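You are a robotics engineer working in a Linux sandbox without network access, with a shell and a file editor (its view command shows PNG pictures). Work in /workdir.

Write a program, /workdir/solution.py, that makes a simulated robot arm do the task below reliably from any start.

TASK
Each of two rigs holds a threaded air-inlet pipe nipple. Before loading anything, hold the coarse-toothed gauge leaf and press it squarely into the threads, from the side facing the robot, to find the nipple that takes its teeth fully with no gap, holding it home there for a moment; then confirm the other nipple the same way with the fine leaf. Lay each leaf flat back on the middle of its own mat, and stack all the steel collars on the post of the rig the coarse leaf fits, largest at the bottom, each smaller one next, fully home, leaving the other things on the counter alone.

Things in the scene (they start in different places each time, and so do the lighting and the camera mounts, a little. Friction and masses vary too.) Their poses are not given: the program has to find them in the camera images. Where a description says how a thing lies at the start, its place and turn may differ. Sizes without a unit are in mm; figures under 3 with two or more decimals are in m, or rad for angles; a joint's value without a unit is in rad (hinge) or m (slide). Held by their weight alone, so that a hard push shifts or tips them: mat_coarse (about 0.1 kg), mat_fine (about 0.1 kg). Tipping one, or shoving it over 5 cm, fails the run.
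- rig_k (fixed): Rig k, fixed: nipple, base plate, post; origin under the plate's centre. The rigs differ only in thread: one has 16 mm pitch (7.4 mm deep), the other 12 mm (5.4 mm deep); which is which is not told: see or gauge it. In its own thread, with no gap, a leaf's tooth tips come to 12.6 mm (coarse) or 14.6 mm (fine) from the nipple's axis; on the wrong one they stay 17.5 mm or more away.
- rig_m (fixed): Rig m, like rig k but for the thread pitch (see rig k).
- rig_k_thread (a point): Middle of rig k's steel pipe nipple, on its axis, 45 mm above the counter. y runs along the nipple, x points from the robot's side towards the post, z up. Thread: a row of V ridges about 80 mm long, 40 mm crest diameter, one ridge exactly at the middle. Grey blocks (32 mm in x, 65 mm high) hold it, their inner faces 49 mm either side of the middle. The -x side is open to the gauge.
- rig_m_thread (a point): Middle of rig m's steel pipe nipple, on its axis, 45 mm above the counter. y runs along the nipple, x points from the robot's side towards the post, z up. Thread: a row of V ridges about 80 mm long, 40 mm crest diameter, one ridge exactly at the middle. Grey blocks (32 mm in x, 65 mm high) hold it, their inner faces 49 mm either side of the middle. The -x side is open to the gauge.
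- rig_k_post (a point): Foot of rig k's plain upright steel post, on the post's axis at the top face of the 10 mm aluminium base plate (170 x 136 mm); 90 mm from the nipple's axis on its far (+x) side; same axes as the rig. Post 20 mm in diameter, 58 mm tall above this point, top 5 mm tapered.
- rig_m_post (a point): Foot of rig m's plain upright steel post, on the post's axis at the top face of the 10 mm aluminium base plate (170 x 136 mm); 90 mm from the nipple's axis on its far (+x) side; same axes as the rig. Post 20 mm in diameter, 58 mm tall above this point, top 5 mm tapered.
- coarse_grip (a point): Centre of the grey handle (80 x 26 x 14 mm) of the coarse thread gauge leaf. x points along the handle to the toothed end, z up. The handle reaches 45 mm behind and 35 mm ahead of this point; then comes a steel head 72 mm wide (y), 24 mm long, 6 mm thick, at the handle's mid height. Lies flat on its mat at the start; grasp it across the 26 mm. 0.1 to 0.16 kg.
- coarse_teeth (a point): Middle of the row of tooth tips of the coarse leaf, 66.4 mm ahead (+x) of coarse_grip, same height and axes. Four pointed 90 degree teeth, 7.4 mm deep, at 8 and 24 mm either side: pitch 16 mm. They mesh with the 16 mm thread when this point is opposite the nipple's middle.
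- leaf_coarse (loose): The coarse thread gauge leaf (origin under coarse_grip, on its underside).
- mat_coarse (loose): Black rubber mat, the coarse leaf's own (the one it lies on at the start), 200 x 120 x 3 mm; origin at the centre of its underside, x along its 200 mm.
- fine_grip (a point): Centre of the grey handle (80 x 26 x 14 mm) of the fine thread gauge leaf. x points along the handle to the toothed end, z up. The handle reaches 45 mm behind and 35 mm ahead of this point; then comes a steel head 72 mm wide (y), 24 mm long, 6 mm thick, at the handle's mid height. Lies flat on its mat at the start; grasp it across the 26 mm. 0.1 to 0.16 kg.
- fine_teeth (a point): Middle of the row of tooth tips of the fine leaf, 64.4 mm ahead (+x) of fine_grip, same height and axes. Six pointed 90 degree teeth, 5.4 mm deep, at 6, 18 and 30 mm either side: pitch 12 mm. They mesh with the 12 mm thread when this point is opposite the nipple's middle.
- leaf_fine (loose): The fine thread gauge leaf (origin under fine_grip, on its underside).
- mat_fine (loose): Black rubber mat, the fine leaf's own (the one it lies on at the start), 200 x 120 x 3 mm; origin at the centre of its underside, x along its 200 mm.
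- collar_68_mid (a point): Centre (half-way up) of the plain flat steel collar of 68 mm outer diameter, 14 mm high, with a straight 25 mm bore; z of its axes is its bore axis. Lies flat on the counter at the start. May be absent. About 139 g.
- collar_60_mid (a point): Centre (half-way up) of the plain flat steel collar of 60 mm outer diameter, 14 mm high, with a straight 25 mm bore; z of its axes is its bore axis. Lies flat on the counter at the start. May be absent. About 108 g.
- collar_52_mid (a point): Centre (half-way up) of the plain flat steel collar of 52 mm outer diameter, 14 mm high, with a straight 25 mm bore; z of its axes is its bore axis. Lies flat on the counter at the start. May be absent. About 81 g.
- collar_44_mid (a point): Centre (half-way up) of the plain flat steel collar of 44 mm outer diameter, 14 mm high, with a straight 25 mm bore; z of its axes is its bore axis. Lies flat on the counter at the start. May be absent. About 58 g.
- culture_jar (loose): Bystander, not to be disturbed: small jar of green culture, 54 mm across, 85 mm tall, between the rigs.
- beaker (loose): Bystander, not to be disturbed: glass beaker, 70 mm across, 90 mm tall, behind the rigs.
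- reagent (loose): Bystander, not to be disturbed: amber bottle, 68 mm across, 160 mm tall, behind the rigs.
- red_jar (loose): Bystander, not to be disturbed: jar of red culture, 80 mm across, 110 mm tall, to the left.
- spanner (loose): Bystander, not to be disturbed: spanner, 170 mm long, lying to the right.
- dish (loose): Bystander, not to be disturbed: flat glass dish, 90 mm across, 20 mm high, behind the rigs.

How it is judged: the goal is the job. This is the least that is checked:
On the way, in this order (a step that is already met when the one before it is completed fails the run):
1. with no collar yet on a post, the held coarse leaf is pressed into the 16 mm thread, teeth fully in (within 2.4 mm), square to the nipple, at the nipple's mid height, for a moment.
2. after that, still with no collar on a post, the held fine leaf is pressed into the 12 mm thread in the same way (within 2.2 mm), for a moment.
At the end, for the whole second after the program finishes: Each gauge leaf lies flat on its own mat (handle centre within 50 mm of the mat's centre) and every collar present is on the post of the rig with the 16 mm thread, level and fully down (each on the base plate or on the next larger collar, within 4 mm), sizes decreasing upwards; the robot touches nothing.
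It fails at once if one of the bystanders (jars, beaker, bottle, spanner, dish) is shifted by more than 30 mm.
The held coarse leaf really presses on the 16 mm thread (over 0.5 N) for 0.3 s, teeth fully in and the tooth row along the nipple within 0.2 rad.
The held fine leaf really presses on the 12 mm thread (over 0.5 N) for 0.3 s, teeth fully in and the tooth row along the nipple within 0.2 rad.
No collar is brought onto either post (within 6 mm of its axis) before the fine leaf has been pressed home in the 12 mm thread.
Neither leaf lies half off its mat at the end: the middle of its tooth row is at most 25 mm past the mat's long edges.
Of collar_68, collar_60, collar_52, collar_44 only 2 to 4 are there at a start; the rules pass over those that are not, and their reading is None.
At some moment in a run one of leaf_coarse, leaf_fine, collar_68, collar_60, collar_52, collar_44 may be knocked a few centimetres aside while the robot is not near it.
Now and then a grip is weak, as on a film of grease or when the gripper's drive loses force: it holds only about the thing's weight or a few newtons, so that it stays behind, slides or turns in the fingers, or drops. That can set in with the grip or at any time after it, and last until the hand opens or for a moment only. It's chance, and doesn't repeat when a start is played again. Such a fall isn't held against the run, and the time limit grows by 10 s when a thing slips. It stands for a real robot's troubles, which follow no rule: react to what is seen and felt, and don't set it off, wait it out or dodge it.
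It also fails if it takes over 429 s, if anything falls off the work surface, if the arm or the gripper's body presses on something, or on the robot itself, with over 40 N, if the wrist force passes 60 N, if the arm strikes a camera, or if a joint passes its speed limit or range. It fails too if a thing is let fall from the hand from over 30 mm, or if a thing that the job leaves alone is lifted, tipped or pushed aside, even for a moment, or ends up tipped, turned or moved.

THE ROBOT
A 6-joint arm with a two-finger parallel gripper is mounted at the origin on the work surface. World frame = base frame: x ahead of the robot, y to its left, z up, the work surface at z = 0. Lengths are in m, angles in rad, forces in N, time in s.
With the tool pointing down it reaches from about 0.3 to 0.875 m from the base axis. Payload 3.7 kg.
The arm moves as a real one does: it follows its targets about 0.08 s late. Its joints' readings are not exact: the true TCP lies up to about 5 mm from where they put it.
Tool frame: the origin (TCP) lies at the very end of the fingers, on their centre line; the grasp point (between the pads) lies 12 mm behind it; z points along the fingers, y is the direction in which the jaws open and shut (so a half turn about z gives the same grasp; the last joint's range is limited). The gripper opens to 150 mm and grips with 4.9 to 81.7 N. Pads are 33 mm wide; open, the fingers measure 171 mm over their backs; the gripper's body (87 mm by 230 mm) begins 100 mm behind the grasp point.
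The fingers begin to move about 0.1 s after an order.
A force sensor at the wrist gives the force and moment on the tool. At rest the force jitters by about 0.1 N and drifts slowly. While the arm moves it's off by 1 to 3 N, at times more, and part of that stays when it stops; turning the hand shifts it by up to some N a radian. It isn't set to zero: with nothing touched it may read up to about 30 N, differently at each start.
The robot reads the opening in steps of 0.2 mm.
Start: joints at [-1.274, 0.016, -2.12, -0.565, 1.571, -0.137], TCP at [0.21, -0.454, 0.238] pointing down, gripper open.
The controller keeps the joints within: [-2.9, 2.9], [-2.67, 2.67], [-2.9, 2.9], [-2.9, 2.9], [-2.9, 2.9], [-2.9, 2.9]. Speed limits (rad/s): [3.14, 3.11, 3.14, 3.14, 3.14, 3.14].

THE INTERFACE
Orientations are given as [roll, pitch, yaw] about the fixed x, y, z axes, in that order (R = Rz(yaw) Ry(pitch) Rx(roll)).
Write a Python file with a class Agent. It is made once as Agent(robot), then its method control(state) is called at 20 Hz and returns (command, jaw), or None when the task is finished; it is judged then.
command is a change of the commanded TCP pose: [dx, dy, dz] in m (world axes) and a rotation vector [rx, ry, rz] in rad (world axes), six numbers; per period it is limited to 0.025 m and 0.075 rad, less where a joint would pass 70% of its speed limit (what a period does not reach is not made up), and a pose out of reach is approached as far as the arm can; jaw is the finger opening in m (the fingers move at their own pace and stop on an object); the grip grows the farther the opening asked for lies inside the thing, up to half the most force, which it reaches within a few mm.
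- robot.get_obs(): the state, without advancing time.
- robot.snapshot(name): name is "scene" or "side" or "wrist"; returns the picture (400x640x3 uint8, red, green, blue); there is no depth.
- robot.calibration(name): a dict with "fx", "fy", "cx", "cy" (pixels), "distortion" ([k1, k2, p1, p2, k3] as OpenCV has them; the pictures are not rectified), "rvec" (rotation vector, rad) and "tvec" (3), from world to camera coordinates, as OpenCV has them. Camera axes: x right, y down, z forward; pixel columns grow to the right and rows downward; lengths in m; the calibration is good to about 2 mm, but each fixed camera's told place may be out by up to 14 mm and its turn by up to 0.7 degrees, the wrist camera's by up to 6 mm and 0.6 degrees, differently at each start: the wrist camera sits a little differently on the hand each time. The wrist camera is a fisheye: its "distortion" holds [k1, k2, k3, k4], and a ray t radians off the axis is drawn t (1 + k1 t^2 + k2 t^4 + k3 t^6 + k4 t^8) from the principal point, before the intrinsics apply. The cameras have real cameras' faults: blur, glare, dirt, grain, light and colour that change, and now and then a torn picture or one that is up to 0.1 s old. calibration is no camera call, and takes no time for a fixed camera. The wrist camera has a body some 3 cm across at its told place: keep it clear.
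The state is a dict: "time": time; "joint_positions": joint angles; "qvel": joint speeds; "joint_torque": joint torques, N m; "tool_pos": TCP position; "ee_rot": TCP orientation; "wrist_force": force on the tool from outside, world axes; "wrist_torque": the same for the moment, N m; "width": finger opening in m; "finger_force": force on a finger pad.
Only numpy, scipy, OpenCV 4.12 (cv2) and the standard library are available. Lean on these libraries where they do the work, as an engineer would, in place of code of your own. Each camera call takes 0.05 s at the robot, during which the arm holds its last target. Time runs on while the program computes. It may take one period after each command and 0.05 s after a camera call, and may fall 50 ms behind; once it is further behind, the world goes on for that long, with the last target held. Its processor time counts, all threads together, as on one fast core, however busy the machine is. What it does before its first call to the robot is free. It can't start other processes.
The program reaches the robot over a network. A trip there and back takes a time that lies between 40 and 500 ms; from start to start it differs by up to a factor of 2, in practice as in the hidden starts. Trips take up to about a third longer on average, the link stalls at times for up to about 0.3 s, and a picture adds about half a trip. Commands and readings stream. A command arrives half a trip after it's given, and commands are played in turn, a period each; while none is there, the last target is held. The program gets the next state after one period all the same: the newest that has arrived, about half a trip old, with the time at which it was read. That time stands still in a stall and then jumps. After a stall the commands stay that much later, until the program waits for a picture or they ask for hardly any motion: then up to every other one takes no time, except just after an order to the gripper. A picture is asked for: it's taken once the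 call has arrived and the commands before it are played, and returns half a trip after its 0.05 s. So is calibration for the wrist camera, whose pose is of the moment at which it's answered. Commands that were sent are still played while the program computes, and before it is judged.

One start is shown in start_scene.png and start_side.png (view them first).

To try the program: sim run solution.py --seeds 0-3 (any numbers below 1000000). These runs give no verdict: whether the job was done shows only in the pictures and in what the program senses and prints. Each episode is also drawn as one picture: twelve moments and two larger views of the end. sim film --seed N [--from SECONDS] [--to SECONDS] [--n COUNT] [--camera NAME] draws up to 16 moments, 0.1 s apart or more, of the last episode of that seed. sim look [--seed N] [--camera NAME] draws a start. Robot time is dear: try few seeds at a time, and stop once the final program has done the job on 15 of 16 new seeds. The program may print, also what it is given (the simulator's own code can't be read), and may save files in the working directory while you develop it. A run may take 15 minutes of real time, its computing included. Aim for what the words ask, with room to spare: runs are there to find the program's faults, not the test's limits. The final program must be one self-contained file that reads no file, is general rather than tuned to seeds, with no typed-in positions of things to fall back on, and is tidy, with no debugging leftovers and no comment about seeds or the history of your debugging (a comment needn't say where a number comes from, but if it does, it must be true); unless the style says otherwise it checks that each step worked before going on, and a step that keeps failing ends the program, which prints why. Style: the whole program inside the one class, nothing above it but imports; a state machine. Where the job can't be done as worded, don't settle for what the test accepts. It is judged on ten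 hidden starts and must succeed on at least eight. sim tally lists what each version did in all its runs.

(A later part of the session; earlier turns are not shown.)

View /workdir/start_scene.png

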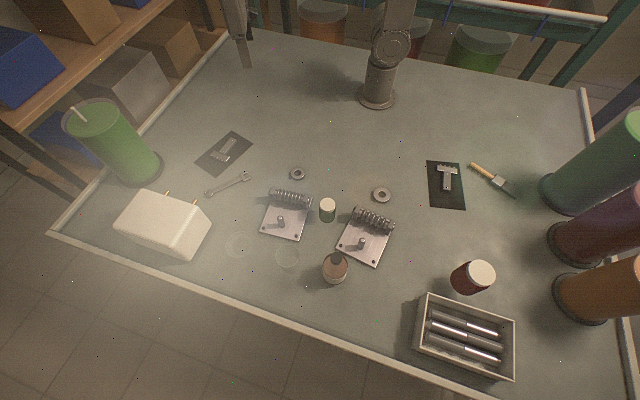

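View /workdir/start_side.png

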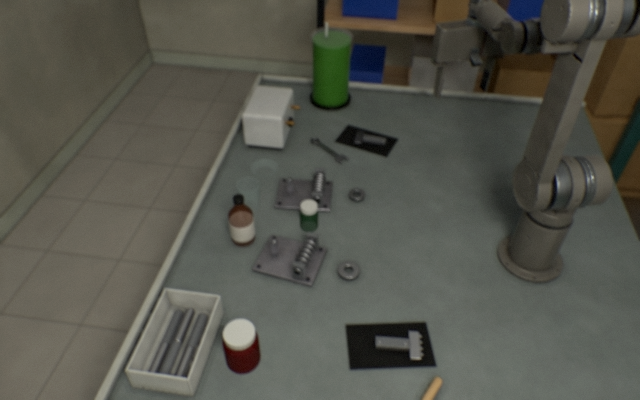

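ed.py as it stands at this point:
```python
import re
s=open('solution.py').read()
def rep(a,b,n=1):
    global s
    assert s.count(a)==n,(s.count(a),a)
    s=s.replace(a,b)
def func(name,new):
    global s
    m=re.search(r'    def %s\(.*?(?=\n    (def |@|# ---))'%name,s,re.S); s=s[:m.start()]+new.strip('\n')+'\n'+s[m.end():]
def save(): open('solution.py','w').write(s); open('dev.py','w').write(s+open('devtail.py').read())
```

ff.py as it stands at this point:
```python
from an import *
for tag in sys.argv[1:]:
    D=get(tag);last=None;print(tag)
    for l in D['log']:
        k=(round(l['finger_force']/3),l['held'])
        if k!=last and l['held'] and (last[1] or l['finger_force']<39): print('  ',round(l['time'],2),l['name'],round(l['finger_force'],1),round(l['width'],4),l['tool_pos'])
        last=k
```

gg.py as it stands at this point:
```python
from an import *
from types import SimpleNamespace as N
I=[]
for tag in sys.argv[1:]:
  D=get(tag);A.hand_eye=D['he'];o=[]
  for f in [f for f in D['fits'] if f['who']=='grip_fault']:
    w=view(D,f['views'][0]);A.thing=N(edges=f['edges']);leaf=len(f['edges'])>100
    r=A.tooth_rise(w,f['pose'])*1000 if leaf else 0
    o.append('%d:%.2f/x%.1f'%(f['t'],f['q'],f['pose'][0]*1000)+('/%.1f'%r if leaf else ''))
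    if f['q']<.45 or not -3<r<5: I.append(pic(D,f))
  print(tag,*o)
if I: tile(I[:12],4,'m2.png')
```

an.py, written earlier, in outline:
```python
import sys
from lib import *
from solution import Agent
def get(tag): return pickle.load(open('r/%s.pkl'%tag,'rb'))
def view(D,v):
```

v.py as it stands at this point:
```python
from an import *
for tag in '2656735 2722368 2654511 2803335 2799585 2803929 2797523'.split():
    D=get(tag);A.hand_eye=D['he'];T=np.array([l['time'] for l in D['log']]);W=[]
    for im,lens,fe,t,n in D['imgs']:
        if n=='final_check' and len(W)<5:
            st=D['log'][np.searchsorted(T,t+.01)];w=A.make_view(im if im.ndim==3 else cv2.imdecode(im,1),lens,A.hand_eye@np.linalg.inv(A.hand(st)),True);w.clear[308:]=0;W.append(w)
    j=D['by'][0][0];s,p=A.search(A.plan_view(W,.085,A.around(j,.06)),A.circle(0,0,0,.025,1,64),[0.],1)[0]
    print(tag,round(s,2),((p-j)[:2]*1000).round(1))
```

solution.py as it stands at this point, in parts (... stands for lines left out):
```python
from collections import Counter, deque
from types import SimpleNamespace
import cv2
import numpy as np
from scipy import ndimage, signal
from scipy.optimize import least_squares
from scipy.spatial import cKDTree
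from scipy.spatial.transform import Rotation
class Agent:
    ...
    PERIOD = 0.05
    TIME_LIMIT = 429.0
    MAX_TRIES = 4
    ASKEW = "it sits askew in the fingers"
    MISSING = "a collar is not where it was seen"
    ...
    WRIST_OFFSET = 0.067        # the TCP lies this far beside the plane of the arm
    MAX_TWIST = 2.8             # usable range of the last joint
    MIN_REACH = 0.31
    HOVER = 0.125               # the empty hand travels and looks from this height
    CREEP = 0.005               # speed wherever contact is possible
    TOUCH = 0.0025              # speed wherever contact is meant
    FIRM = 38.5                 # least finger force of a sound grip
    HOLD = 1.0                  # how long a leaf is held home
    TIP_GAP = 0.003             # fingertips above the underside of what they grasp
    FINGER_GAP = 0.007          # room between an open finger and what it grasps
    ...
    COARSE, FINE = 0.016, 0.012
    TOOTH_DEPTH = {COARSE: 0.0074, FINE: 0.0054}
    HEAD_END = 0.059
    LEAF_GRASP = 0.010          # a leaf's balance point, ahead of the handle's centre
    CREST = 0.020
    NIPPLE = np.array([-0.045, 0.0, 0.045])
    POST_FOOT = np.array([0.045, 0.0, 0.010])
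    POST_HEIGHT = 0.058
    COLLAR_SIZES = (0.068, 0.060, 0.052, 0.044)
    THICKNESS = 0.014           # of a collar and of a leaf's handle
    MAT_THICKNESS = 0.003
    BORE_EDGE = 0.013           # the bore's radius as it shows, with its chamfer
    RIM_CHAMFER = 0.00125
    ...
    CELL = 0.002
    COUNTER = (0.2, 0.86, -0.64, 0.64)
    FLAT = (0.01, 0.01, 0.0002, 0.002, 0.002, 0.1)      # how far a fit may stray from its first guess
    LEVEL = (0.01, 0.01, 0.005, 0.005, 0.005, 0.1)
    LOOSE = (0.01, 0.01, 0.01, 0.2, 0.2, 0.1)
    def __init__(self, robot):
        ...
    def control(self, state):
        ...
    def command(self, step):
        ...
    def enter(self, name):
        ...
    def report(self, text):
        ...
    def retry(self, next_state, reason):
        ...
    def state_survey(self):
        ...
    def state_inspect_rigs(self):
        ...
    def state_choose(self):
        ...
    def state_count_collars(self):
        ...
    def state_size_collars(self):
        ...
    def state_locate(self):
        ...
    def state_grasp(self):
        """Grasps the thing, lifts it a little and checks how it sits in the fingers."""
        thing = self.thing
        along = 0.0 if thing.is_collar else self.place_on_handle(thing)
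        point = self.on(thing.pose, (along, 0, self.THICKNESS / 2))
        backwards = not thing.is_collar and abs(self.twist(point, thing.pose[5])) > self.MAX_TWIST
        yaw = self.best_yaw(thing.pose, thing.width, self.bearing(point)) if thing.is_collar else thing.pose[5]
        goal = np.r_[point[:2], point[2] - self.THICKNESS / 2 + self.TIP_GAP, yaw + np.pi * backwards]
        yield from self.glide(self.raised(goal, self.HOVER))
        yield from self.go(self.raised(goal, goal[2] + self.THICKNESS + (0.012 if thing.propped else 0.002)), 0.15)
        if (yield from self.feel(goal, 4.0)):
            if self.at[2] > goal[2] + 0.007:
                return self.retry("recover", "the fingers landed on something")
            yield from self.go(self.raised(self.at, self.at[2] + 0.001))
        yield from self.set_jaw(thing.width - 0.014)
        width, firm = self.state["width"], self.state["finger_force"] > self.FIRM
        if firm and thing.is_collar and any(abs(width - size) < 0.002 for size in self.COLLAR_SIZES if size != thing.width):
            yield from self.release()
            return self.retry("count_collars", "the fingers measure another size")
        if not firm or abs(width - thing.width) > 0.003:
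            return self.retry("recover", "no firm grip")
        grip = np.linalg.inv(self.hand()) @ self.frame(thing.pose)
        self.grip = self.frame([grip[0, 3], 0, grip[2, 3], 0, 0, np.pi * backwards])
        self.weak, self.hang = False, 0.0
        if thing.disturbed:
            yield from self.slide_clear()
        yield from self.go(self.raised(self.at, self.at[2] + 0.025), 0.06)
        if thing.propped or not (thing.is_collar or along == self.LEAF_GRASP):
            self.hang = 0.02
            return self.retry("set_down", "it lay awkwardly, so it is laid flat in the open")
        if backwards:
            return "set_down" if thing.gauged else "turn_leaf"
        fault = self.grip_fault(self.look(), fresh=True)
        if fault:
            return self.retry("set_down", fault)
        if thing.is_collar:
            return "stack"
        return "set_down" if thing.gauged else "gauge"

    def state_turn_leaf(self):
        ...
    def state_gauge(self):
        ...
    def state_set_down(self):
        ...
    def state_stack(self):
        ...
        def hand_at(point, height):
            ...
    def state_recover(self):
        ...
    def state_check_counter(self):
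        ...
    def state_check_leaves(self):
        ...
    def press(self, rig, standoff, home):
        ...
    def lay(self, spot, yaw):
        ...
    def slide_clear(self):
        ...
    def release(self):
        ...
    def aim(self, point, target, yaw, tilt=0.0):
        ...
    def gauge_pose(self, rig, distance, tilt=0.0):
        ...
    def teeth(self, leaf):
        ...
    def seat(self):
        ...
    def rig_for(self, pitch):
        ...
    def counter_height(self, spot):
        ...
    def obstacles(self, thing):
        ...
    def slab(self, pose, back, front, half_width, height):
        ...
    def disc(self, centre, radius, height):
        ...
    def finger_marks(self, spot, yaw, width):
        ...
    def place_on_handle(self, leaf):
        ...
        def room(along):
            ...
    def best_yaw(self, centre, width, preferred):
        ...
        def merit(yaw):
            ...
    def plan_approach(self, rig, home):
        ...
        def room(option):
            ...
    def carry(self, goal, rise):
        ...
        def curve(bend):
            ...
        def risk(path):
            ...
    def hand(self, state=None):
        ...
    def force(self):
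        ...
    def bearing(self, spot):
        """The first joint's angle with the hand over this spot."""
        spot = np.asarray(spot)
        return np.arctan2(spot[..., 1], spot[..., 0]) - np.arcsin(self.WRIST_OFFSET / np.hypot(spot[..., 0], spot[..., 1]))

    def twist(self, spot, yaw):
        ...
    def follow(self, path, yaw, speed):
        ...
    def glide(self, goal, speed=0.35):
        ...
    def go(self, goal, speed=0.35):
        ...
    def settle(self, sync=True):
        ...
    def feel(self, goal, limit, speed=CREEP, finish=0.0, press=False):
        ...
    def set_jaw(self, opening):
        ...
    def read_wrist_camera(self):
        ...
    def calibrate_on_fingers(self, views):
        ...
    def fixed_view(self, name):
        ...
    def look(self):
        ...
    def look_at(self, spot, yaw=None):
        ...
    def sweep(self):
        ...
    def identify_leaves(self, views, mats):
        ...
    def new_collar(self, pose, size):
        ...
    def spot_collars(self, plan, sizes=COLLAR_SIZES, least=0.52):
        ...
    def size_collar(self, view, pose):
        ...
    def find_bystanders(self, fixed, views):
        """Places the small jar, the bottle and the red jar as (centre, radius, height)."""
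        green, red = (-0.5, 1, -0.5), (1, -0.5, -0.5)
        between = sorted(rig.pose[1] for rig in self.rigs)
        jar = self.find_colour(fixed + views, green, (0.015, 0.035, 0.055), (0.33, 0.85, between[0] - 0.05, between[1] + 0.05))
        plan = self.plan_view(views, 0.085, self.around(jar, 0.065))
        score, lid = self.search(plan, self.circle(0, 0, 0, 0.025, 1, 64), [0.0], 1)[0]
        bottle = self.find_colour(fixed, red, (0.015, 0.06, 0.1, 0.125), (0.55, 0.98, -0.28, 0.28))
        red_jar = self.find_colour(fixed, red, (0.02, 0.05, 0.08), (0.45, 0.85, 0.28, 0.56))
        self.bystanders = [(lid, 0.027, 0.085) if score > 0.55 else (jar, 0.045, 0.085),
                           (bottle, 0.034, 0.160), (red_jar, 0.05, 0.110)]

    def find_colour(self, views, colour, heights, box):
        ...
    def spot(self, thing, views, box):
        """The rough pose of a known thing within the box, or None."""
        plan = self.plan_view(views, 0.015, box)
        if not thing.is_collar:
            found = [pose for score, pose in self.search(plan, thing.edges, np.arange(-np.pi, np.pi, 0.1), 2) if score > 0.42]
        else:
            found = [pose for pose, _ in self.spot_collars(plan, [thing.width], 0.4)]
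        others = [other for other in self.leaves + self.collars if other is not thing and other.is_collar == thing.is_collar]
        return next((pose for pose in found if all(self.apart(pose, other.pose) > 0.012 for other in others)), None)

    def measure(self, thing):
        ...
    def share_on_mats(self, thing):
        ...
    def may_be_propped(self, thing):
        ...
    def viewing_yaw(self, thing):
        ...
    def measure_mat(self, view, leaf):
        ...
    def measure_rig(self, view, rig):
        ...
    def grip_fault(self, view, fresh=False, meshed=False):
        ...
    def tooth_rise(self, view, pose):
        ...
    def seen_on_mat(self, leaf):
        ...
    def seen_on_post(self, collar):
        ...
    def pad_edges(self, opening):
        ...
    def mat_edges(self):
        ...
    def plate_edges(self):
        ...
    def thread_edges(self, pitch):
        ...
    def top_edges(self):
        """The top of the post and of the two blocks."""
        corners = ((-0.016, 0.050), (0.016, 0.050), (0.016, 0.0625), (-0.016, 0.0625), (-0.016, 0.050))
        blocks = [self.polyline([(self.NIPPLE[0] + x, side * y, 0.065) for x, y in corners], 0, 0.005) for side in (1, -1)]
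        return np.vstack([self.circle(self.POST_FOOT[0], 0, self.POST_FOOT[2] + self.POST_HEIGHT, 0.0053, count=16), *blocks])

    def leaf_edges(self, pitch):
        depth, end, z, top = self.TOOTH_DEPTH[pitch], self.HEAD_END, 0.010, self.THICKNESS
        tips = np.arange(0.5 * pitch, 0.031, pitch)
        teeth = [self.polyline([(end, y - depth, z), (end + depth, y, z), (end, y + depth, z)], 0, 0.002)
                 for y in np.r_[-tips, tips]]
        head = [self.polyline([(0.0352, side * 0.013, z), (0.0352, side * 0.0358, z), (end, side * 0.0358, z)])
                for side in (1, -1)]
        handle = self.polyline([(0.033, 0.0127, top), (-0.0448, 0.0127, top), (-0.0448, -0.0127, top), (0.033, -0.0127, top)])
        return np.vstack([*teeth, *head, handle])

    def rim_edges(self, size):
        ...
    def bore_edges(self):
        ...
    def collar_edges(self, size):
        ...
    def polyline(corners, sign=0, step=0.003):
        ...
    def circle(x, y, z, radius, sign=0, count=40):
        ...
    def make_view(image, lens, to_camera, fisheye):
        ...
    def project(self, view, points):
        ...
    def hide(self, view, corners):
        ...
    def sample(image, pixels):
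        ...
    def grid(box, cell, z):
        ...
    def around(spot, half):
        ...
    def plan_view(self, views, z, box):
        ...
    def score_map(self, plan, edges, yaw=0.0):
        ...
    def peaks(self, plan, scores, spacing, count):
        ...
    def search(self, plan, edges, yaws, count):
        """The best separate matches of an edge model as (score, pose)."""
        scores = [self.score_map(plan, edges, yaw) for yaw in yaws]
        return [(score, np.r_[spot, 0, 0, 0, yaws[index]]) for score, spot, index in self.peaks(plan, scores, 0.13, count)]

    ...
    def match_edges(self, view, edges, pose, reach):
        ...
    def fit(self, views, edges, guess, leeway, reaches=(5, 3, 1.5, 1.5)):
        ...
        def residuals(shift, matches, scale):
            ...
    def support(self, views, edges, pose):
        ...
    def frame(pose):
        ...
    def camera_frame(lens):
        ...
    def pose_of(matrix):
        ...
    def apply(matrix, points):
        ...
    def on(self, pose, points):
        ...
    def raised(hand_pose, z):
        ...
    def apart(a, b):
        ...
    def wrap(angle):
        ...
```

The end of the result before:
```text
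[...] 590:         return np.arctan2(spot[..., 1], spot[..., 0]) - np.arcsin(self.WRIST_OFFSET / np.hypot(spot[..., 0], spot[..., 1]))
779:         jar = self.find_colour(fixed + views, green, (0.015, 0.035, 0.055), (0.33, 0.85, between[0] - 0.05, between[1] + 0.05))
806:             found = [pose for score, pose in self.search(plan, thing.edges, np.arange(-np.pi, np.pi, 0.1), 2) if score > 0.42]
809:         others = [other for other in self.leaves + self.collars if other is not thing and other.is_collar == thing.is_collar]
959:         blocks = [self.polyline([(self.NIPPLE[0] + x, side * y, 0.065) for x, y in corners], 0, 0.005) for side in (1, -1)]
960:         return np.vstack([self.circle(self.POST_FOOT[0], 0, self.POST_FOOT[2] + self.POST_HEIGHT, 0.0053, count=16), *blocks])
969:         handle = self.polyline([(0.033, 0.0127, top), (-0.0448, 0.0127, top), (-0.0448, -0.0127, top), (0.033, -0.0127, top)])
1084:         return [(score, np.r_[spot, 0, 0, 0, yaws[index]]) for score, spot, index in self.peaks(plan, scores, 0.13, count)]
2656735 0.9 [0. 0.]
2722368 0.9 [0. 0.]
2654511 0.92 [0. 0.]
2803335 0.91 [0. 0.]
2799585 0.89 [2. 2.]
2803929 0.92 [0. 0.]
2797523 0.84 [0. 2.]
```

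```bash
cd /workdir; cat > e7.py <<'E'
from ed import *
rep("""        if firm and thing.is_collar and any(abs(width - size) < 0.002 for size in self.COLLAR_SIZES if size != thing.width):
""","""        other_size = any(abs(width - size) < 0.002 for size in self.COLLAR_SIZES if size != thing.width)
        if firm and thing.is_collar and other_size:
""")
rep("""        spot = np.asarray(spot)
        return np.arctan2(spot[..., 1], spot[..., 0]) - np.arcsin(self.WRIST_OFFSET / np.hypot(spot[..., 0], spot[..., 1]))
""","""        x, y = spot[..., 0], spot[..., 1]
        return np.arctan2(y, x) - np.arcsin(self.WRIST_OFFSET / np.hypot(x, y))
""")
rep("""        between = sorted(rig.pose[1] for rig in self.rigs)
        jar = self.find_colour(fixed + views, green, (0.015, 0.035, 0.055), (0.33, 0.85, between[0] - 0.05, between[1] + 0.05))
""","""        right, left = sorted(rig.pose[1] for rig in self.rigs)
        jar = self.find_colour(fixed + views, green, (0.015, 0.035, 0.055), (0.33, 0.85, right - 0.05, left + 0.05))
""")
rep("""            found = [pose for score, pose in self.search(plan, thing.edges, np.arange(-np.pi, np.pi, 0.1), 2) if score > 0.42]
""","""            matches = self.search(plan, thing.edges, np.arange(-np.pi, np.pi, 0.1), 2)
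            found = [pose for score, pose in matches if score > 0.42]
""")
rep("[other for other in self.leaves + self.collars if other is not thing and other.is_collar == thing.is_collar]","[other for other in (self.collars if thing.is_collar else self.leaves) if other is not thing]")
rep("""for x, y in corners], 0, 0.005) for side in (1, -1)]
        return np.vstack([self.circle(self.POST_FOOT[0], 0, self.POST_FOOT[2] + self.POST_HEIGHT, 0.0053, count=16), *blocks])
""","""for x, y in corners], 0, 0.005)
                  for side in (1, -1)]
        post = self.circle(self.POST_FOOT[0], 0, self.POST_FOOT[2] + self.POST_HEIGHT, 0.0053, count=16)
        return np.vstack([post, *blocks])
""")
rep("[(0.033, 0.0127, top), (-0.0448, 0.0127, top), (-0.0448, -0.0127, top), (0.033, -0.0127, top)])","[(0.033, 0.0127, top), (-0.0448, 0.0127, top),\n                                (-0.0448, -0.0127, top), (0.033, -0.0127, top)])")
rep("yaws[index]]) for score, spot, index in self.peaks(plan, scores, 0.13, count)]","yaws[index]])\n                for score, spot, index in self.peaks(plan, scores, 0.13, count)]")
save()
E
python3 e7.py; cat dev.py inj.py > devi.py; time sim run devi.py --seeds 6,8,9
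```

```text
seed 6: ran (369.59 s, 5.08 s of it while the program computed)
  peaks (forces smoothed over 0.04 s; joint_speed as a share of its limit): {'wrist_N': 14.65, 'joint_speed': 0.39}
  printed:
      31.0 s  coarse leaf: it sits askew in the fingers
    INJECT coarse leaf 54.7 [ 0.482 -0.285  0.087  0.094] 0.084
      55.5 s  coarse leaf: slipped out of the fingers
      59.7 s  coarse leaf: found 37 mm from where it was
      79.8 s  coarse leaf: it lay awkwardly, so it is laid flat in the open
     120.4 s  coarse leaf: gap 0.2 mm, sideways 0.2 mm, skew -0.001 rad, pressing with 6.3 N
     164.3 s  fine leaf: gap 0.4 mm, sideways -0.1 mm, skew 0.000 rad, pressing with 6.7 N
     196.5 s  collars to stack: [60, 44]
    INJECT 60 mm collar 213.2 [ 0.589 -0.131  0.037 -0.005] 0.153
     213.9 s  60 mm collar: slipped out of the fingers
     218.8 s  60 mm collar: found 55 mm from where it was
     245.2 s  60 mm collar: let go 0.8 mm above its seat
    INJECT 44 mm collar 261.1 [ 0.643 -0.227  0.09   0.077] 0.043
     261.9 s  44 mm collar: slipped out of the fingers
     266.2 s  44 mm collar: found 109 mm from where it was
     294.7 s  44 mm collar: let go 0.6 mm above its seat
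     315.6 s  coarse leaf: found 86 mm from where it was
     317.6 s  coarse leaf: it has been moved from the middle of its mat
     329.6 s  coarse leaf: no firm grip
     346.3 s  coarse leaf: it lay awkwardly, so it is laid flat in the open
     367.3 s  finished
    log 2877478 lag 0.3
seed 8: ran (366.28 s, 4.62 s of it while the program computed)
  peaks (forces smoothed over 0.04 s; joint_speed as a share of its limit): {'wrist_N': 13.33, 'joint_speed': 0.4}
  printed:
      30.5 s  coarse leaf: slipped out of the fingers
      43.0 s  coarse leaf: no firm grip
      54.8 s  coarse leaf: no firm grip
      76.3 s  coarse leaf: turned on its mat to bring it within the wrist's range
    INJECT coarse leaf 92.9 [ 0.489 -0.092  0.086  0.189] 0.084
      93.6 s  coarse leaf: slipped out of the fingers
     115.8 s  coarse leaf: it lay awkwardly, so it is laid flat in the open
     162.2 s  coarse leaf: gap 0.7 mm, sideways 0.0 mm, skew 0.001 rad, pressing with 6.5 N
     210.9 s  fine leaf: gap 0.8 mm, sideways -0.1 mm, skew 0.001 rad, pressing with 7.1 N
     245.1 s  collars to stack: [68, 60]
    INJECT 68 mm collar 261.6 [ 0.508 -0.04   0.087  0.098] 0.154
     262.4 s  68 mm collar: slipped out of the fingers
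     266.9 s  68 mm collar: found 121 mm from where it was
     293.1 s  68 mm collar: let go 1.0 mm above its seat
    INJECT 60 mm collar 309.2 [ 0.666 -0.107  0.09   0.15 ] 0.044
     309.9 s  60 mm collar: slipped out of the fingers
     314.0 s  60 mm collar: found 139 mm from where it was
     343.6 s  60 mm collar: let go 0.2 mm above its seat
     364.0 s  finished
    log 2876085 lag 0.3
seed 9: ran (302.04 s, 4.22 s of it while the program computed)
  peaks (forces smoothed over 0.04 s; joint_speed as a share of its limit): {'wrist_N': 17.67, 'joint_speed': 0.39}
  printed:
    INJECT coarse leaf 35.2 [ 0.362  0.031  0.036 -0.897] 0.198
      36.0 s  coarse leaf: slipped out of the fingers
      41.4 s  coarse leaf: found 54 mm from where it was
      57.1 s  coarse leaf: the grip has weakened
      98.7 s  coarse leaf: gap 0.4 mm, sideways 0.0 mm, skew 0.000 rad, pressing with 6.4 N
     132.5 s  fine leaf: raising the handle by 0.5 rad to clear the jar
     149.4 s  fine leaf: gap 2.4 mm, sideways -0.3 mm, skew 0.001 rad, pressing with 6.8 N
     153.7 s  fine leaf: the teeth were not pressed home
     181.9 s  fine leaf: raising the handle by 0.5 rad to clear the jar
     199.7 s  fine leaf: gap 2.6 mm, sideways -0.1 mm, skew 0.001 rad, pressing with 7.4 N
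     203.7 s  fine leaf: the teeth were not pressed home
     230.8 s  fine leaf: raising the handle by 0.5 rad to clear the jar
     248.2 s  fine leaf: gap 2.8 mm, sideways -0.1 mm, skew 0.001 rad, pressing with 7.0 N
     252.1 s  fine leaf: the teeth were not pressed home
     279.1 s  fine leaf: raising the handle by 0.5 rad to clear the jar
     296.5 s  fine leaf: gap 2.5 mm, sideways -0.1 mm, skew 0.001 rad, pressing with 7.4 N
     300.4 s  fine leaf: giving up after 4 tries: the teeth were not pressed home
    log 2860654 lag 0.3
seed 6 drawn, picture: /workdir/pics/film_32_6.png
seed 8 drawn, picture: /workdir/pics/film_32_8.png
seed 9 drawn, picture: /workdir/pics/film_32_9.png
3 run

real	10m40.600s
user	0m0.050s
sys	0m0.008s
```

```bash
cd /workdir; python3 ff.py 2877478 2876085 2860654;python3 gg.py 2877478 2860654 2722368 2656735; cat > v.py <<'E'
from an import *
D=get('2876085');last=None
for l in D['log']:
    k=(round(l['width'],3),round(l['finger_force']),l['jaw'])
    if 28<l['time']<70 and k!=last: print(round(l['time'],2),l['name'],l['tool_pos'],k)
    last=k
I=[]
for tag in ('2860654','2722368','2650278','2656735'):
    D=get(tag)
    for f in [f for f in D['fits'] if f['who']=='grip_fault' and f['leeway'][2]<1e-4]:
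        w=view(D,f['views'][0])
        if A.pose_of(w.hand)[4]>.3:
            rig=D['rigs'][[r.pitch for r in D['rigs']].index(.012 if tag!='2656735' else .016)]
            h=A.pose_of(np.linalg.inv(A.frame(rig.pose))@w.hand);print(tag,f['t'],h*1000,f['pose']*1000,f['q'],rig.pose*1000)
            if len(I)<2 or tag!='2860654': I.append(draw(A,w,f['edges'],f['pose'],k=6,box=(265,125,400,240)))
tile(I,3)
E
python3 v.py
```

View /workdir/m.png

```text
2877478
   30.13 grasp 11.2 0.026 [ 0.3714 -0.4211  0.0195]
   30.18 grasp 41.1 0.0258 [ 0.3716 -0.4213  0.0225]
   55.07 gauge 6.2 0.026 [ 0.482  -0.2849  0.088 ]
   55.11 gauge 0.0 0.029 [ 0.4841 -0.2843  0.0873]
   75.14 grasp 30.6 0.0258 [ 0.4754 -0.3311  0.0046]
   75.19 grasp 8.3 0.026 [ 0.4754 -0.3311  0.0046]
   75.24 grasp 6.7 0.026 [ 0.4752 -0.331   0.0046]
   75.79 grasp 40.9 0.0258 [ 0.4713 -0.3294  0.0046]
   213.5 stack 18.2 0.0597 [ 0.587  -0.1249  0.0382]
   213.55 stack 0.0 0.0633 [ 0.5935 -0.1322  0.0417]
   261.54 stack 0.0 0.0471 [ 0.6459 -0.2327  0.0903]
2876085
   30.18 grasp 23.6 0.0258 [0.4042 0.3344 0.0077]
   30.23 grasp 13.8 0.026 [0.4039 0.3343 0.0083]
   30.27 grasp 12.9 0.026 [0.4036 0.3341 0.0096]
   30.43 grasp 2.4 0.0242 [0.4035 0.334  0.0175]
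   93.25 gauge 0.0 0.0278 [ 0.5002 -0.0881  0.091 ]
   261.99 stack 0.0 0.0688 [ 0.5136 -0.0418  0.0901]
   309.53 stack 0.5 0.0609 [ 0.6672 -0.109   0.0902]
2860654
   35.58 gauge 0.0 0.027 [0.3678 0.03   0.0379]
   55.91 gauge 12.8 0.026 [0.4612 0.083  0.0899]
   56.01 gauge 40.9 0.0256 [0.4687 0.0867 0.0898]
2877478 30:0.86/x-9.4/-4.2 52:0.78/x-9.3/1.7 103:0.78/x-9.4/1.8 108:0.39/x-9.8/8.4 120:0.35/x-9.6/-2.3 149:0.85/x-10.4/0.8 153:0.44/x-10.4/3.9 164:0.43/x-10.6/0.7 211:0.61/x0.2 229:0.74/x-0.3 233:0.70/x-0.3 258:0.65/x0.1 278:0.45/x-0.7 282:0.64/x-0.6
2860654 32:0.83/x-10.3/0.5 54:0.83/x-10.5/-0.4 57:0.49/x-9.2/-8.6 80:0.77/x-10.0/2.3 86:0.44/x-9.5/3.4 98:0.44/x-9.8/5.1 127:0.76/x-11.1/3.3 132:0.43/x-9.6/-0.1 149:0.24/x-11.6/1.0 176:0.77/x-11.2/2.9 181:0.40/x-10.7/-0.8 199:0.29/x-12.0/7.8 225:0.75/x-11.1/3.1 230:0.47/x-9.6/-0.1 248:0.25/x-12.1/9.6 274:0.76/x-11.3/3.1 279:0.46/x-10.1/-0.4 296:0.32/x-12.1/7.6
2722368 31:0.83/x-10.3/0.5 52:0.86/x-10.3/-0.4 55:0.51/x-9.6/3.0 67:0.48/x-9.9/3.2 99:0.84/x-10.9/2.2 104:0.49/x-9.7/-2.3 121:0.25/x-11.4/7.7 159:0.86/x-0.3 217:0.77/x0.1 222:0.68/x0.2 247:0.49/x-0.3 265:0.52/x-0.1 269:0.62/x-0.4
2656735 32:0.82/x-9.8/1.0 32:0.93/x-9.9/-1.0 32:0.27/x-22.3/0.1 32:0.94/x-9.9/-0.9 32:0.93/x-9.8/-1.1 36:0.57/x-9.1/-2.7 36:0.64/x-9.6/-1.1 36:0.20/x-17.8/-2.9 36:0.64/x-9.7/-0.9 36:0.63/x-9.6/-1.4 52:0.42/x-9.9/8.5 52:0.58/x-7.6/2.5 52:0.27/x-16.2/3.1 52:0.59/x-7.7/2.7 52:0.59/x-7.5/2.2 107:0.82/x-10.1/-0.1 107:0.91/x-10.5/-1.2 107:0.41/x-11.6/-0.1 107:0.91/x-10.6/-0.9 107:0.91/x-10.4/-1.5 114:0.55/x-10.0/0.7 114:0.61/x-10.0/-0.8 114:0.21/x-19.7/0.9 114:0.61/x-10.0/-0.6 114:0.61/x-9.9/-1.0 126:0.44/x-10.4/1.5 126:0.49/x-10.7/0.8 126:0.20/x-21.0/-2.1 126:0.49/x-10.8/0.8 126:0.48/x-11.0/1.6 164:0.69/x0.4 164:0.73/x1.3 164:0.26/x-10.6 164:0.73/x1.0 164:0.73/x1.6 169:0.73/x0.0 169:0.75/x0.3 169:0.35/x-11.4 169:0.54/x-0.1 169:0.75/x0.5 199:0.75/x-0.4 199:0.77/x2.3 199:0.30/x-10.0 199:0.77/x1.4 199:0.77/x2.8 203:0.71/x-0.4 203:0.75/x0.1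 203:0.28/x-11.0 203:0.54/x0.5 203:0.52/x-0.4
29.08 grasp [0.4042 0.3345 0.0075] (0.04, 0, 0.011999999999999999)
29.43 grasp [0.4042 0.3345 0.0075] (0.038, 0, 0.011999999999999999)
29.46 grasp [0.4042 0.3345 0.0075] (0.034, 0, 0.011999999999999999)
29.52 grasp [0.4042 0.3345 0.0075] (0.026, 41, 0.011999999999999999)
30.18 grasp [0.4042 0.3344 0.0077] (0.026, 24, 0.011999999999999999)
30.23 grasp [0.4039 0.3343 0.0083] (0.026, 14, 0.011999999999999999)
30.27 grasp [0.4036 0.3341 0.0096] (0.026, 13, 0.011999999999999999)
30.43 grasp [0.4035 0.334  0.0175] (0.024, 2, 0.011999999999999999)
30.48 recover [0.4038 0.3342 0.0202] (0.017, 0, 0.011999999999999999)
30.52 recover [0.4041 0.3344 0.0231] (0.014, 0, 0.011999999999999999)
30.57 recover [0.4043 0.3345 0.0259] (0.013, 0, 0.011999999999999999)
30.62 recover [0.4044 0.3346 0.0279] (0.012, 0, 0.011999999999999999)
31.43 recover [0.4042 0.3345 0.0323] (0.012, 0, 0.036)
31.78 recover [0.4042 0.3345 0.0322] (0.014, 0, 0.036)
31.82 recover [0.4042 0.3345 0.0322] (0.019, 0, 0.036)
31.88 recover [0.4042 0.3345 0.0322] (0.027, 0, 0.036)
31.93 recover [0.4042 0.3345 0.0322] (0.033, 0, 0.036)
31.98 recover [0.4042 0.3345 0.0322] (0.035, 0, 0.036)
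32.02 recover [0.4042 0.3345 0.0322] (0.036, 0, 0.036)
33.62 locate [0.4045 0.3346 0.1036] (0.036, 0, 0.04)
33.98 locate [0.4037 0.3341 0.1259] (0.038, 0, 0.04)
34.02 locate [0.4017 0.3327 0.1251] (0.039, 0, 0.04)
34.08 locate [0.3985 0.3302 0.1244] (0.04, 0, 0.04)
42.25 grasp [0.4041 0.3336 0.0076] (0.04, 0, 0.011999999999999999)
42.61 grasp [0.4041 0.3336 0.0076] (0.037, 0, 0.011999999999999999)
42.65 grasp [0.4041 0.3336 0.0077] (0.032, 0, 0.011999999999999999)
42.71 grasp [0.4041 0.3336 0.0077] (0.026, 41, 0.011999999999999999)
42.91 grasp [0.4041 0.3336 0.0077] (0.026, 9, 0.011999999999999999)
42.96 recover [0.4041 0.3336 0.0077] (0.026, 6, 0.011999999999999999)
43.29 recover [0.4041 0.3336 0.0077] (0.026, 6, 0.036)
43.66 recover [0.4041 0.3336 0.0077] (0.029, 0, 0.036)
43.71 recover [0.4041 0.3336 0.0077] (0.033, 0, 0.036)
43.76 recover [0.4041 0.3336 0.0077] (0.035, 0, 0.036)
43.8 recover [0.4041 0.3336 0.0076] (0.036, 0, 0.036)
45.5 locate [0.4044 0.3338 0.1018] (0.036, 0, 0.04)
45.86 locate [0.4036 0.3333 0.126 ] (0.038, 0, 0.04)
45.9 locate [0.4015 0.332  0.1251] (0.039, 0, 0.04)
45.96 locate [0.3975 0.3292 0.1242] (0.04, 0, 0.04)
54.09 grasp [0.4043 0.3331 0.0077] (0.04, 0, 0.011999999999999999)
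54.43 grasp [0.4043 0.3331 0.0077] (0.039, 0, 0.011999999999999999)
54.48 grasp [0.4043 0.3331 0.0076] (0.034, 0, 0.011999999999999999)
54.54 grasp [0.4043 0.3331 0.0077] (0.026, 41, 0.011999999999999999)
54.73 grasp [0.4043 0.3331 0.0077] (0.026, 39, 0.011999999999999999)
54.79 grasp [0.4043 0.3331 0.0077] (0.026, 38, 0.011999999999999999)
55.14 recover [0.4043 0.3331 0.0077] (0.026, 38, 0.036)
55.48 recover [0.4043 0.3331 0.0076] (0.027, 0, 0.036)
55.53 recover [0.4043 0.3331 0.0077] (0.032, 0, 0.036)
55.59 recover [0.4043 0.3331 0.0077] (0.035, 0, 0.036)
55.62 recover [0.4043 0.3331 0.0077] (0.036, 0, 0.036)
57.33 locate [0.4043 0.3331 0.0771] (0.036, 0, 0.04)
57.84 locate [0.4041 0.3329 0.1262] (0.037, 0, 0.04)
57.89 locate [0.4017 0.3314 0.1252] (0.039, 0, 0.04)
57.93 locate [0.3989 0.3296 0.1245] (0.04, 0, 0.04)
66.18 grasp [0.4045 0.3325 0.0076] (0.04, 0, 0.011999999999999999)
66.53 grasp [0.4045 0.3325 0.0076] (0.038, 0, 0.011999999999999999)
66.58 grasp [0.4045 0.3325 0.0076] (0.033, 0, 0.011999999999999999)
66.63 grasp [0.4045 0.3325 0.0076] (0.026, 41, 0.011999999999999999)
2860654 149.3917 [-109.4089   -0.2958   67.3366    1.7967  531.2335    6.0555] [-11.5828   0.3852  -3.3106   0.      -0.      -4.1431] 0.24388637484293152 [ 645.0131 -107.8883    2.1714   -3.2561    3.3388   23.7223]
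2860654 199.7417 [-109.0727   -0.2185   67.4417    1.5266  531.4051    5.4621] [-12.0267   0.2332  -3.485    0.      -0.      -3.6279] 0.28819255150298506 [ 645.0131 -107.8883    2.1714   -3.2561    3.3388   23.7223]
2860654 248.25 [-109.365    -0.2151   67.5095    1.2252  531.1708    6.7638] [-12.1315   0.2769  -3.319   -0.      -0.      -4.5206] 0.25362628841434093 [ 645.0131 -107.8883    2.1714   -3.2561    3.3388   23.7223]
2860654 296.5333 [-109.1171   -0.2024   67.2508    1.0284  531.3971    6.629 ] [-12.0741   0.2686  -3.3053   0.      -0.      -4.5231] 0.3157894549919596 [ 645.0131 -107.8883    2.1714   -3.2561    3.3388   23.7223]
2722368 121.45 [-108.998    -0.1247   67.5558   -1.615   513.2139    3.0278] [-11.3561   0.1948  -3.4686  -0.      -0.      -1.2117] 0.2503286185622206 [ 644.9508 -107.8851    2.2619   -2.7758    3.0951   23.5158]
2650278 135.8833 [-109.3803   -0.0522   67.3391   -1.8496  515.9715    3.6036] [-11.1845   0.1737  -3.1537  -0.      -0.      -2.0206] 0.25822699944624955 [ 645.1549 -107.9367    2.1505   -2.4417    1.1727   23.6503]
2656735 52.4 [-107.7448    0.5463   74.0118   -2.638   600.1164    2.5587] [-9.8657  0.1765 -3.0366 -0.     -0.     -1.6614] 0.4163747828764773 [ 667.0169   76.1983    2.3052    2.2759    2.7932 -146.2318]
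```

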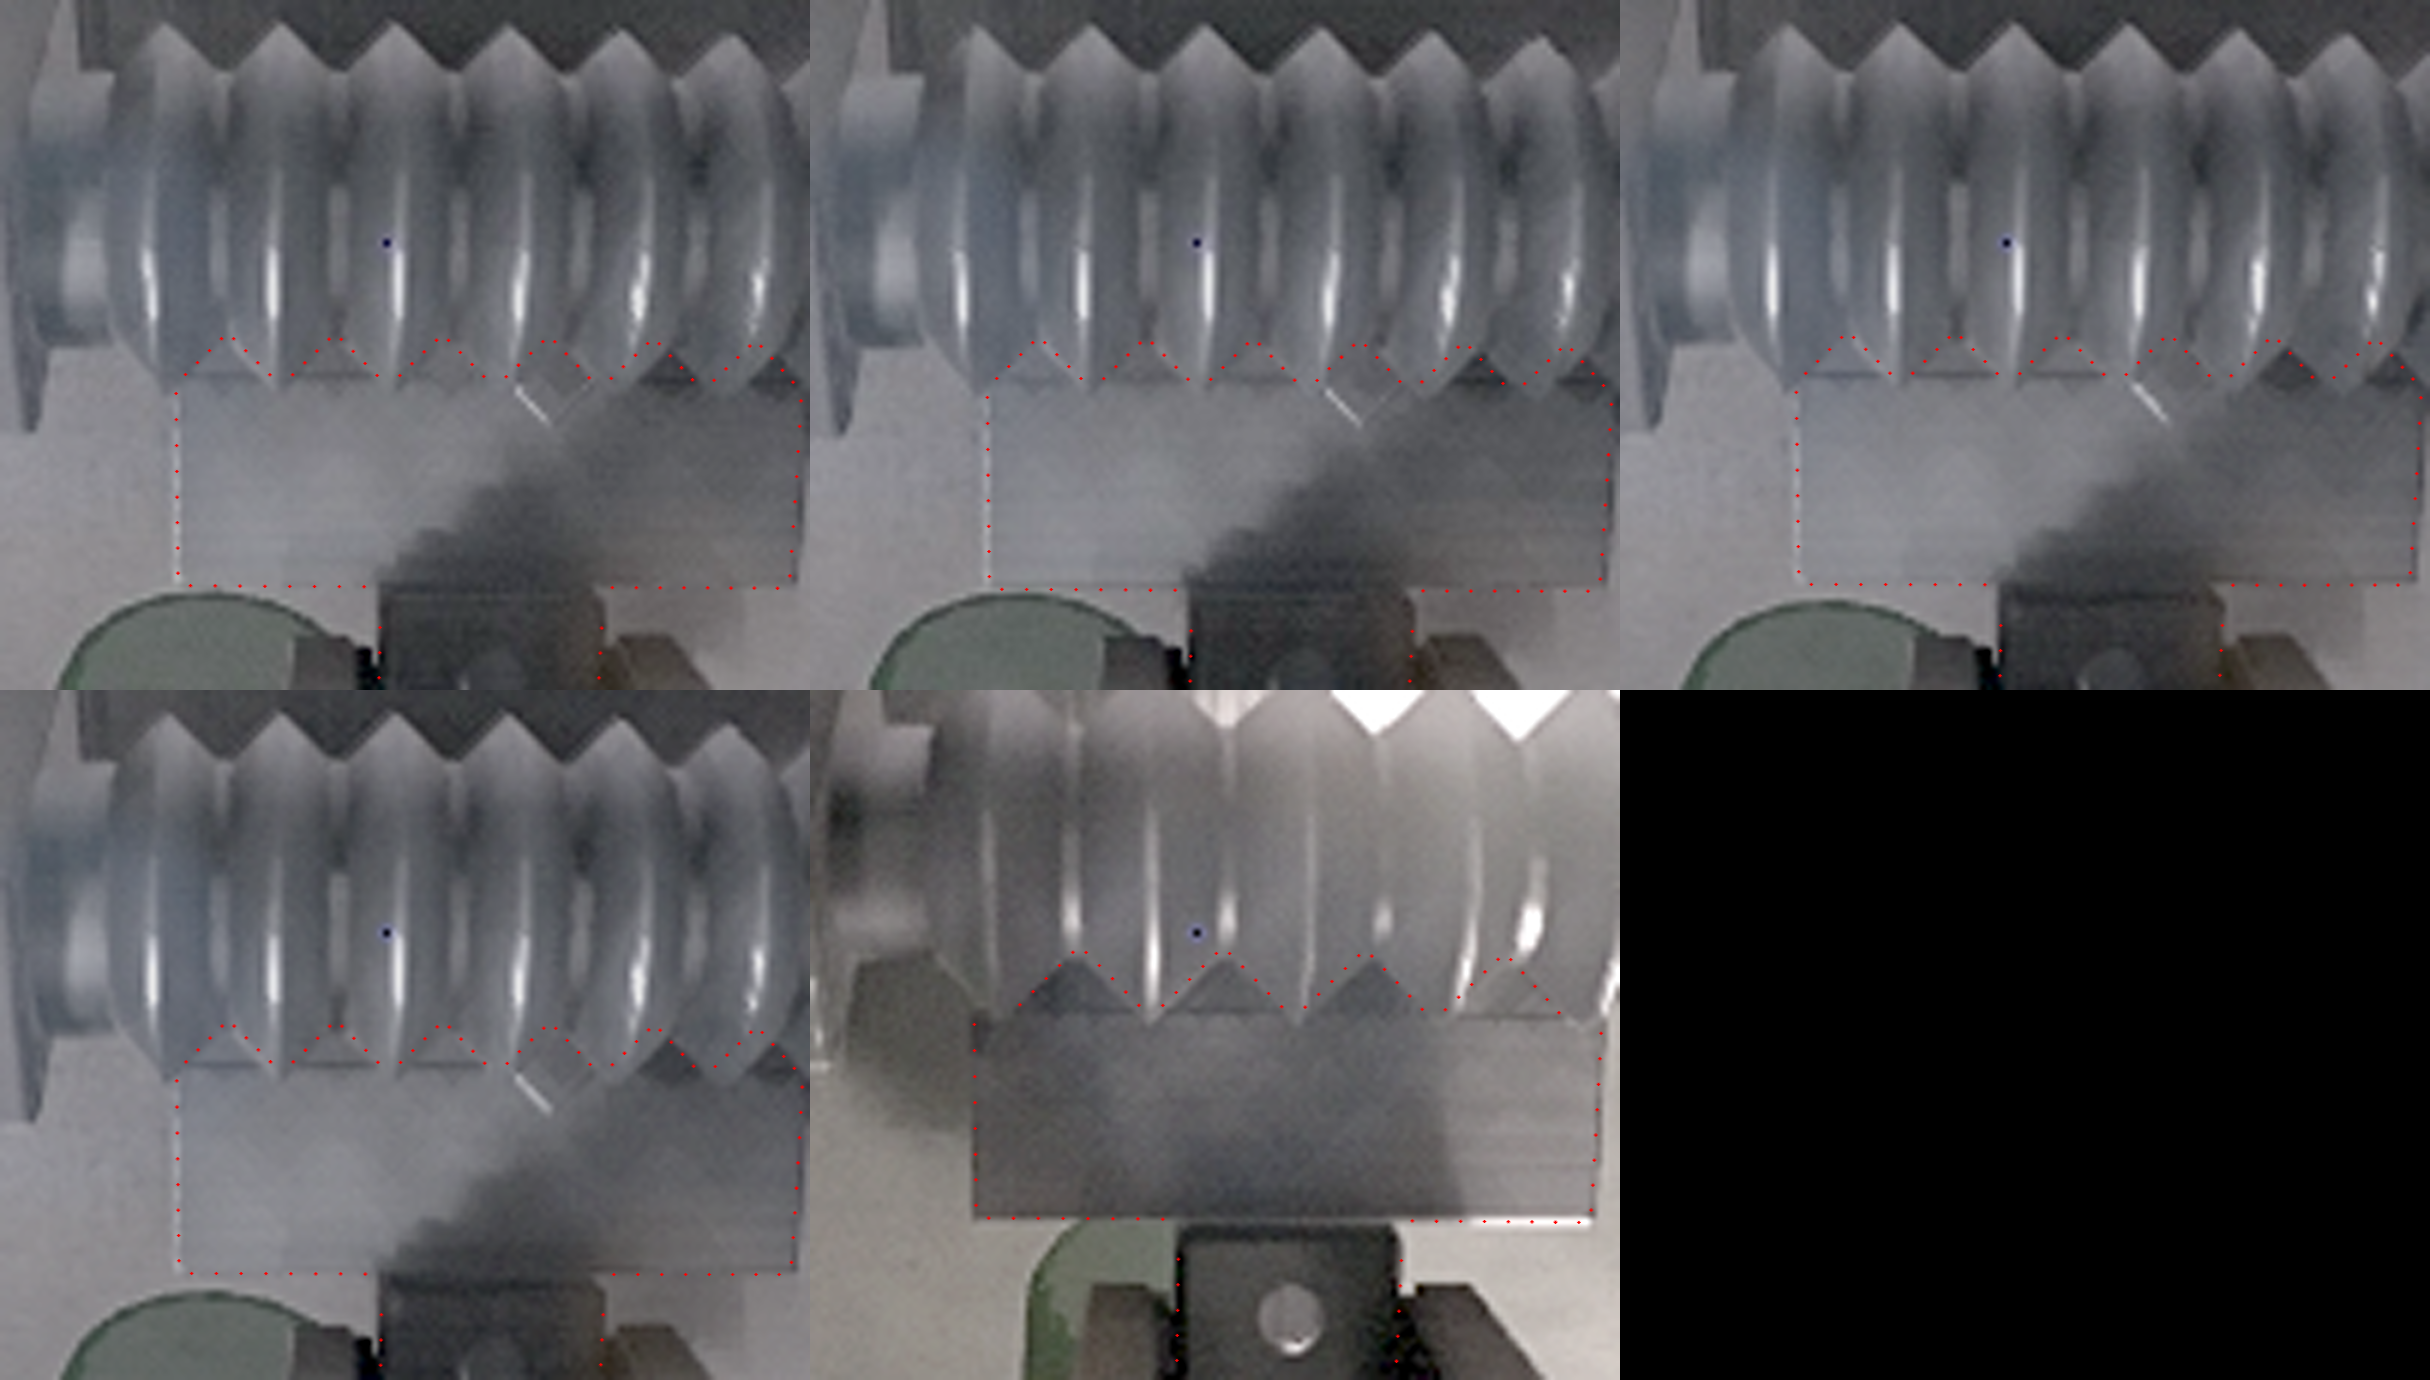

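```bash
cd /workdir; cat > v.py <<'E'
from an import *
import os
for p in sorted(glob.glob('r/*.pkl')):
    D=get(os.path.basename(p)[:-4]);L=D['log']
    t=np.array([np.hypot(*A.hand(l)[:2,2]) for l in L]);Q=np.array([l['joint_positions'] for l in L])
    print(p,'tilt med %.4f end %.4f'%(np.median(t),t[-1]),Q.min(0).round(2),Q.max(0).round(2),'rmin %.3f'%min(np.hypot(*l['tool_pos'][:2]) for l in L))
L=get('2860654')['log'];last=0
for l in L:
    t=np.hypot(*A.hand(l)[:2,2])
    if l['time']<130 and abs(t-last)>.002: print(round(l['time'],2),l['name'],round(t,4),l['at'],l['tool_pos'],l['joint_positions'].round(2));last=t
E
python3 v.py
```

```text
r/2493997.pkl tilt med 0.0005 end 0.0002 [-1.27 -0.1  -2.73 -1.69  1.57 -2.02] [ 0.73  0.76 -1.8  -0.52  1.57  2.72] rmin 0.341
r/2523018.pkl tilt med 0.0003 end 0.0007 [-1.27 -0.1  -2.51 -1.49  1.57 -0.86] [ 0.73  0.64 -2.12 -0.52  1.57  2.54] rmin 0.426
r/2531551.pkl tilt med 0.0010 end 0.0223 [-1.27 -0.1  -2.9  -1.9   1.57 -0.6 ] [ 0.73  0.63 -2.12 -0.52  1.57  2.54] rmin 0.312
r/2543634.pkl tilt med 0.0004 end 0.0001 [-1.27 -0.1  -2.58 -1.46  1.57 -0.46] [ 0.73  0.79 -1.71 -0.52  1.57  0.48] rmin 0.400
r/2553807.pkl tilt med 0.0004 end 0.0003 [-1.27 -0.1  -2.75 -1.69  1.57 -2.22] [ 0.73  0.79 -1.74 -0.52  1.57  0.54] rmin 0.354
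r/2650278.pkl tilt med 0.0148 end 0.0144 [-1.27 -0.1  -2.9  -1.9   1.43 -0.71] [ 0.73  0.68 -1.63 -0.1   1.57  2.54] rmin 0.333
r/2654511.pkl tilt med 0.0339 end 0.0390 [-1.27 -0.1  -2.9  -1.89  1.54 -1.55] [ 0.73  0.75 -1.75 -0.45  1.59  1.22] rmin 0.325
r/2656735.pkl tilt med 0.0006 end 0.0005 [-1.27 -0.1  -2.88 -1.88  1.57 -2.55] [ 0.73  0.83 -1.44  0.1   1.65  0.6 ] rmin 0.345
r/2660433.pkl tilt med 0.0241 end 0.0295 [-1.27 -0.14 -2.9  -1.91  1.54 -1.06] [ 0.74  0.75 -1.78 -0.48  1.57  2.54] rmin 0.323
r/2722368.pkl tilt med 0.0142 end 0.0142 [-1.27 -0.14 -2.9  -1.92  1.43 -0.7 ] [ 0.73  0.75 -1.62 -0.1   1.58  2.54] rmin 0.323
r/2727252.pkl tilt med 0.0224 end 0.0231 [-1.27 -0.1  -2.9  -1.9   1.56 -2.55] [ 0.73  0.78 -1.72 -0.48  1.59  2.67] rmin 0.331
r/2727502.pkl tilt med 0.0326 end 0.0332 [-1.27 -0.1  -2.9  -1.93  1.54 -2.63] [ 0.73  0.7  -2.   -0.46  1.6   1.16] rmin 0.327
Traceback (most recent call last):
  File "/workdir/v.py", line 4, in <module>
    D=get(os.path.basename(p)[:-4]);L=D['log']
  File "/workdir/an.py", line 5, in get
    def get(tag): return pickle.load(open('r/%s.pkl'%tag,'rb'))
                         ~~~~~~~~~~~^^^^^^^^^^^^^^^^^^^^^^^^^^^
_pickle.UnpicklingError: pickle data was truncated
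```

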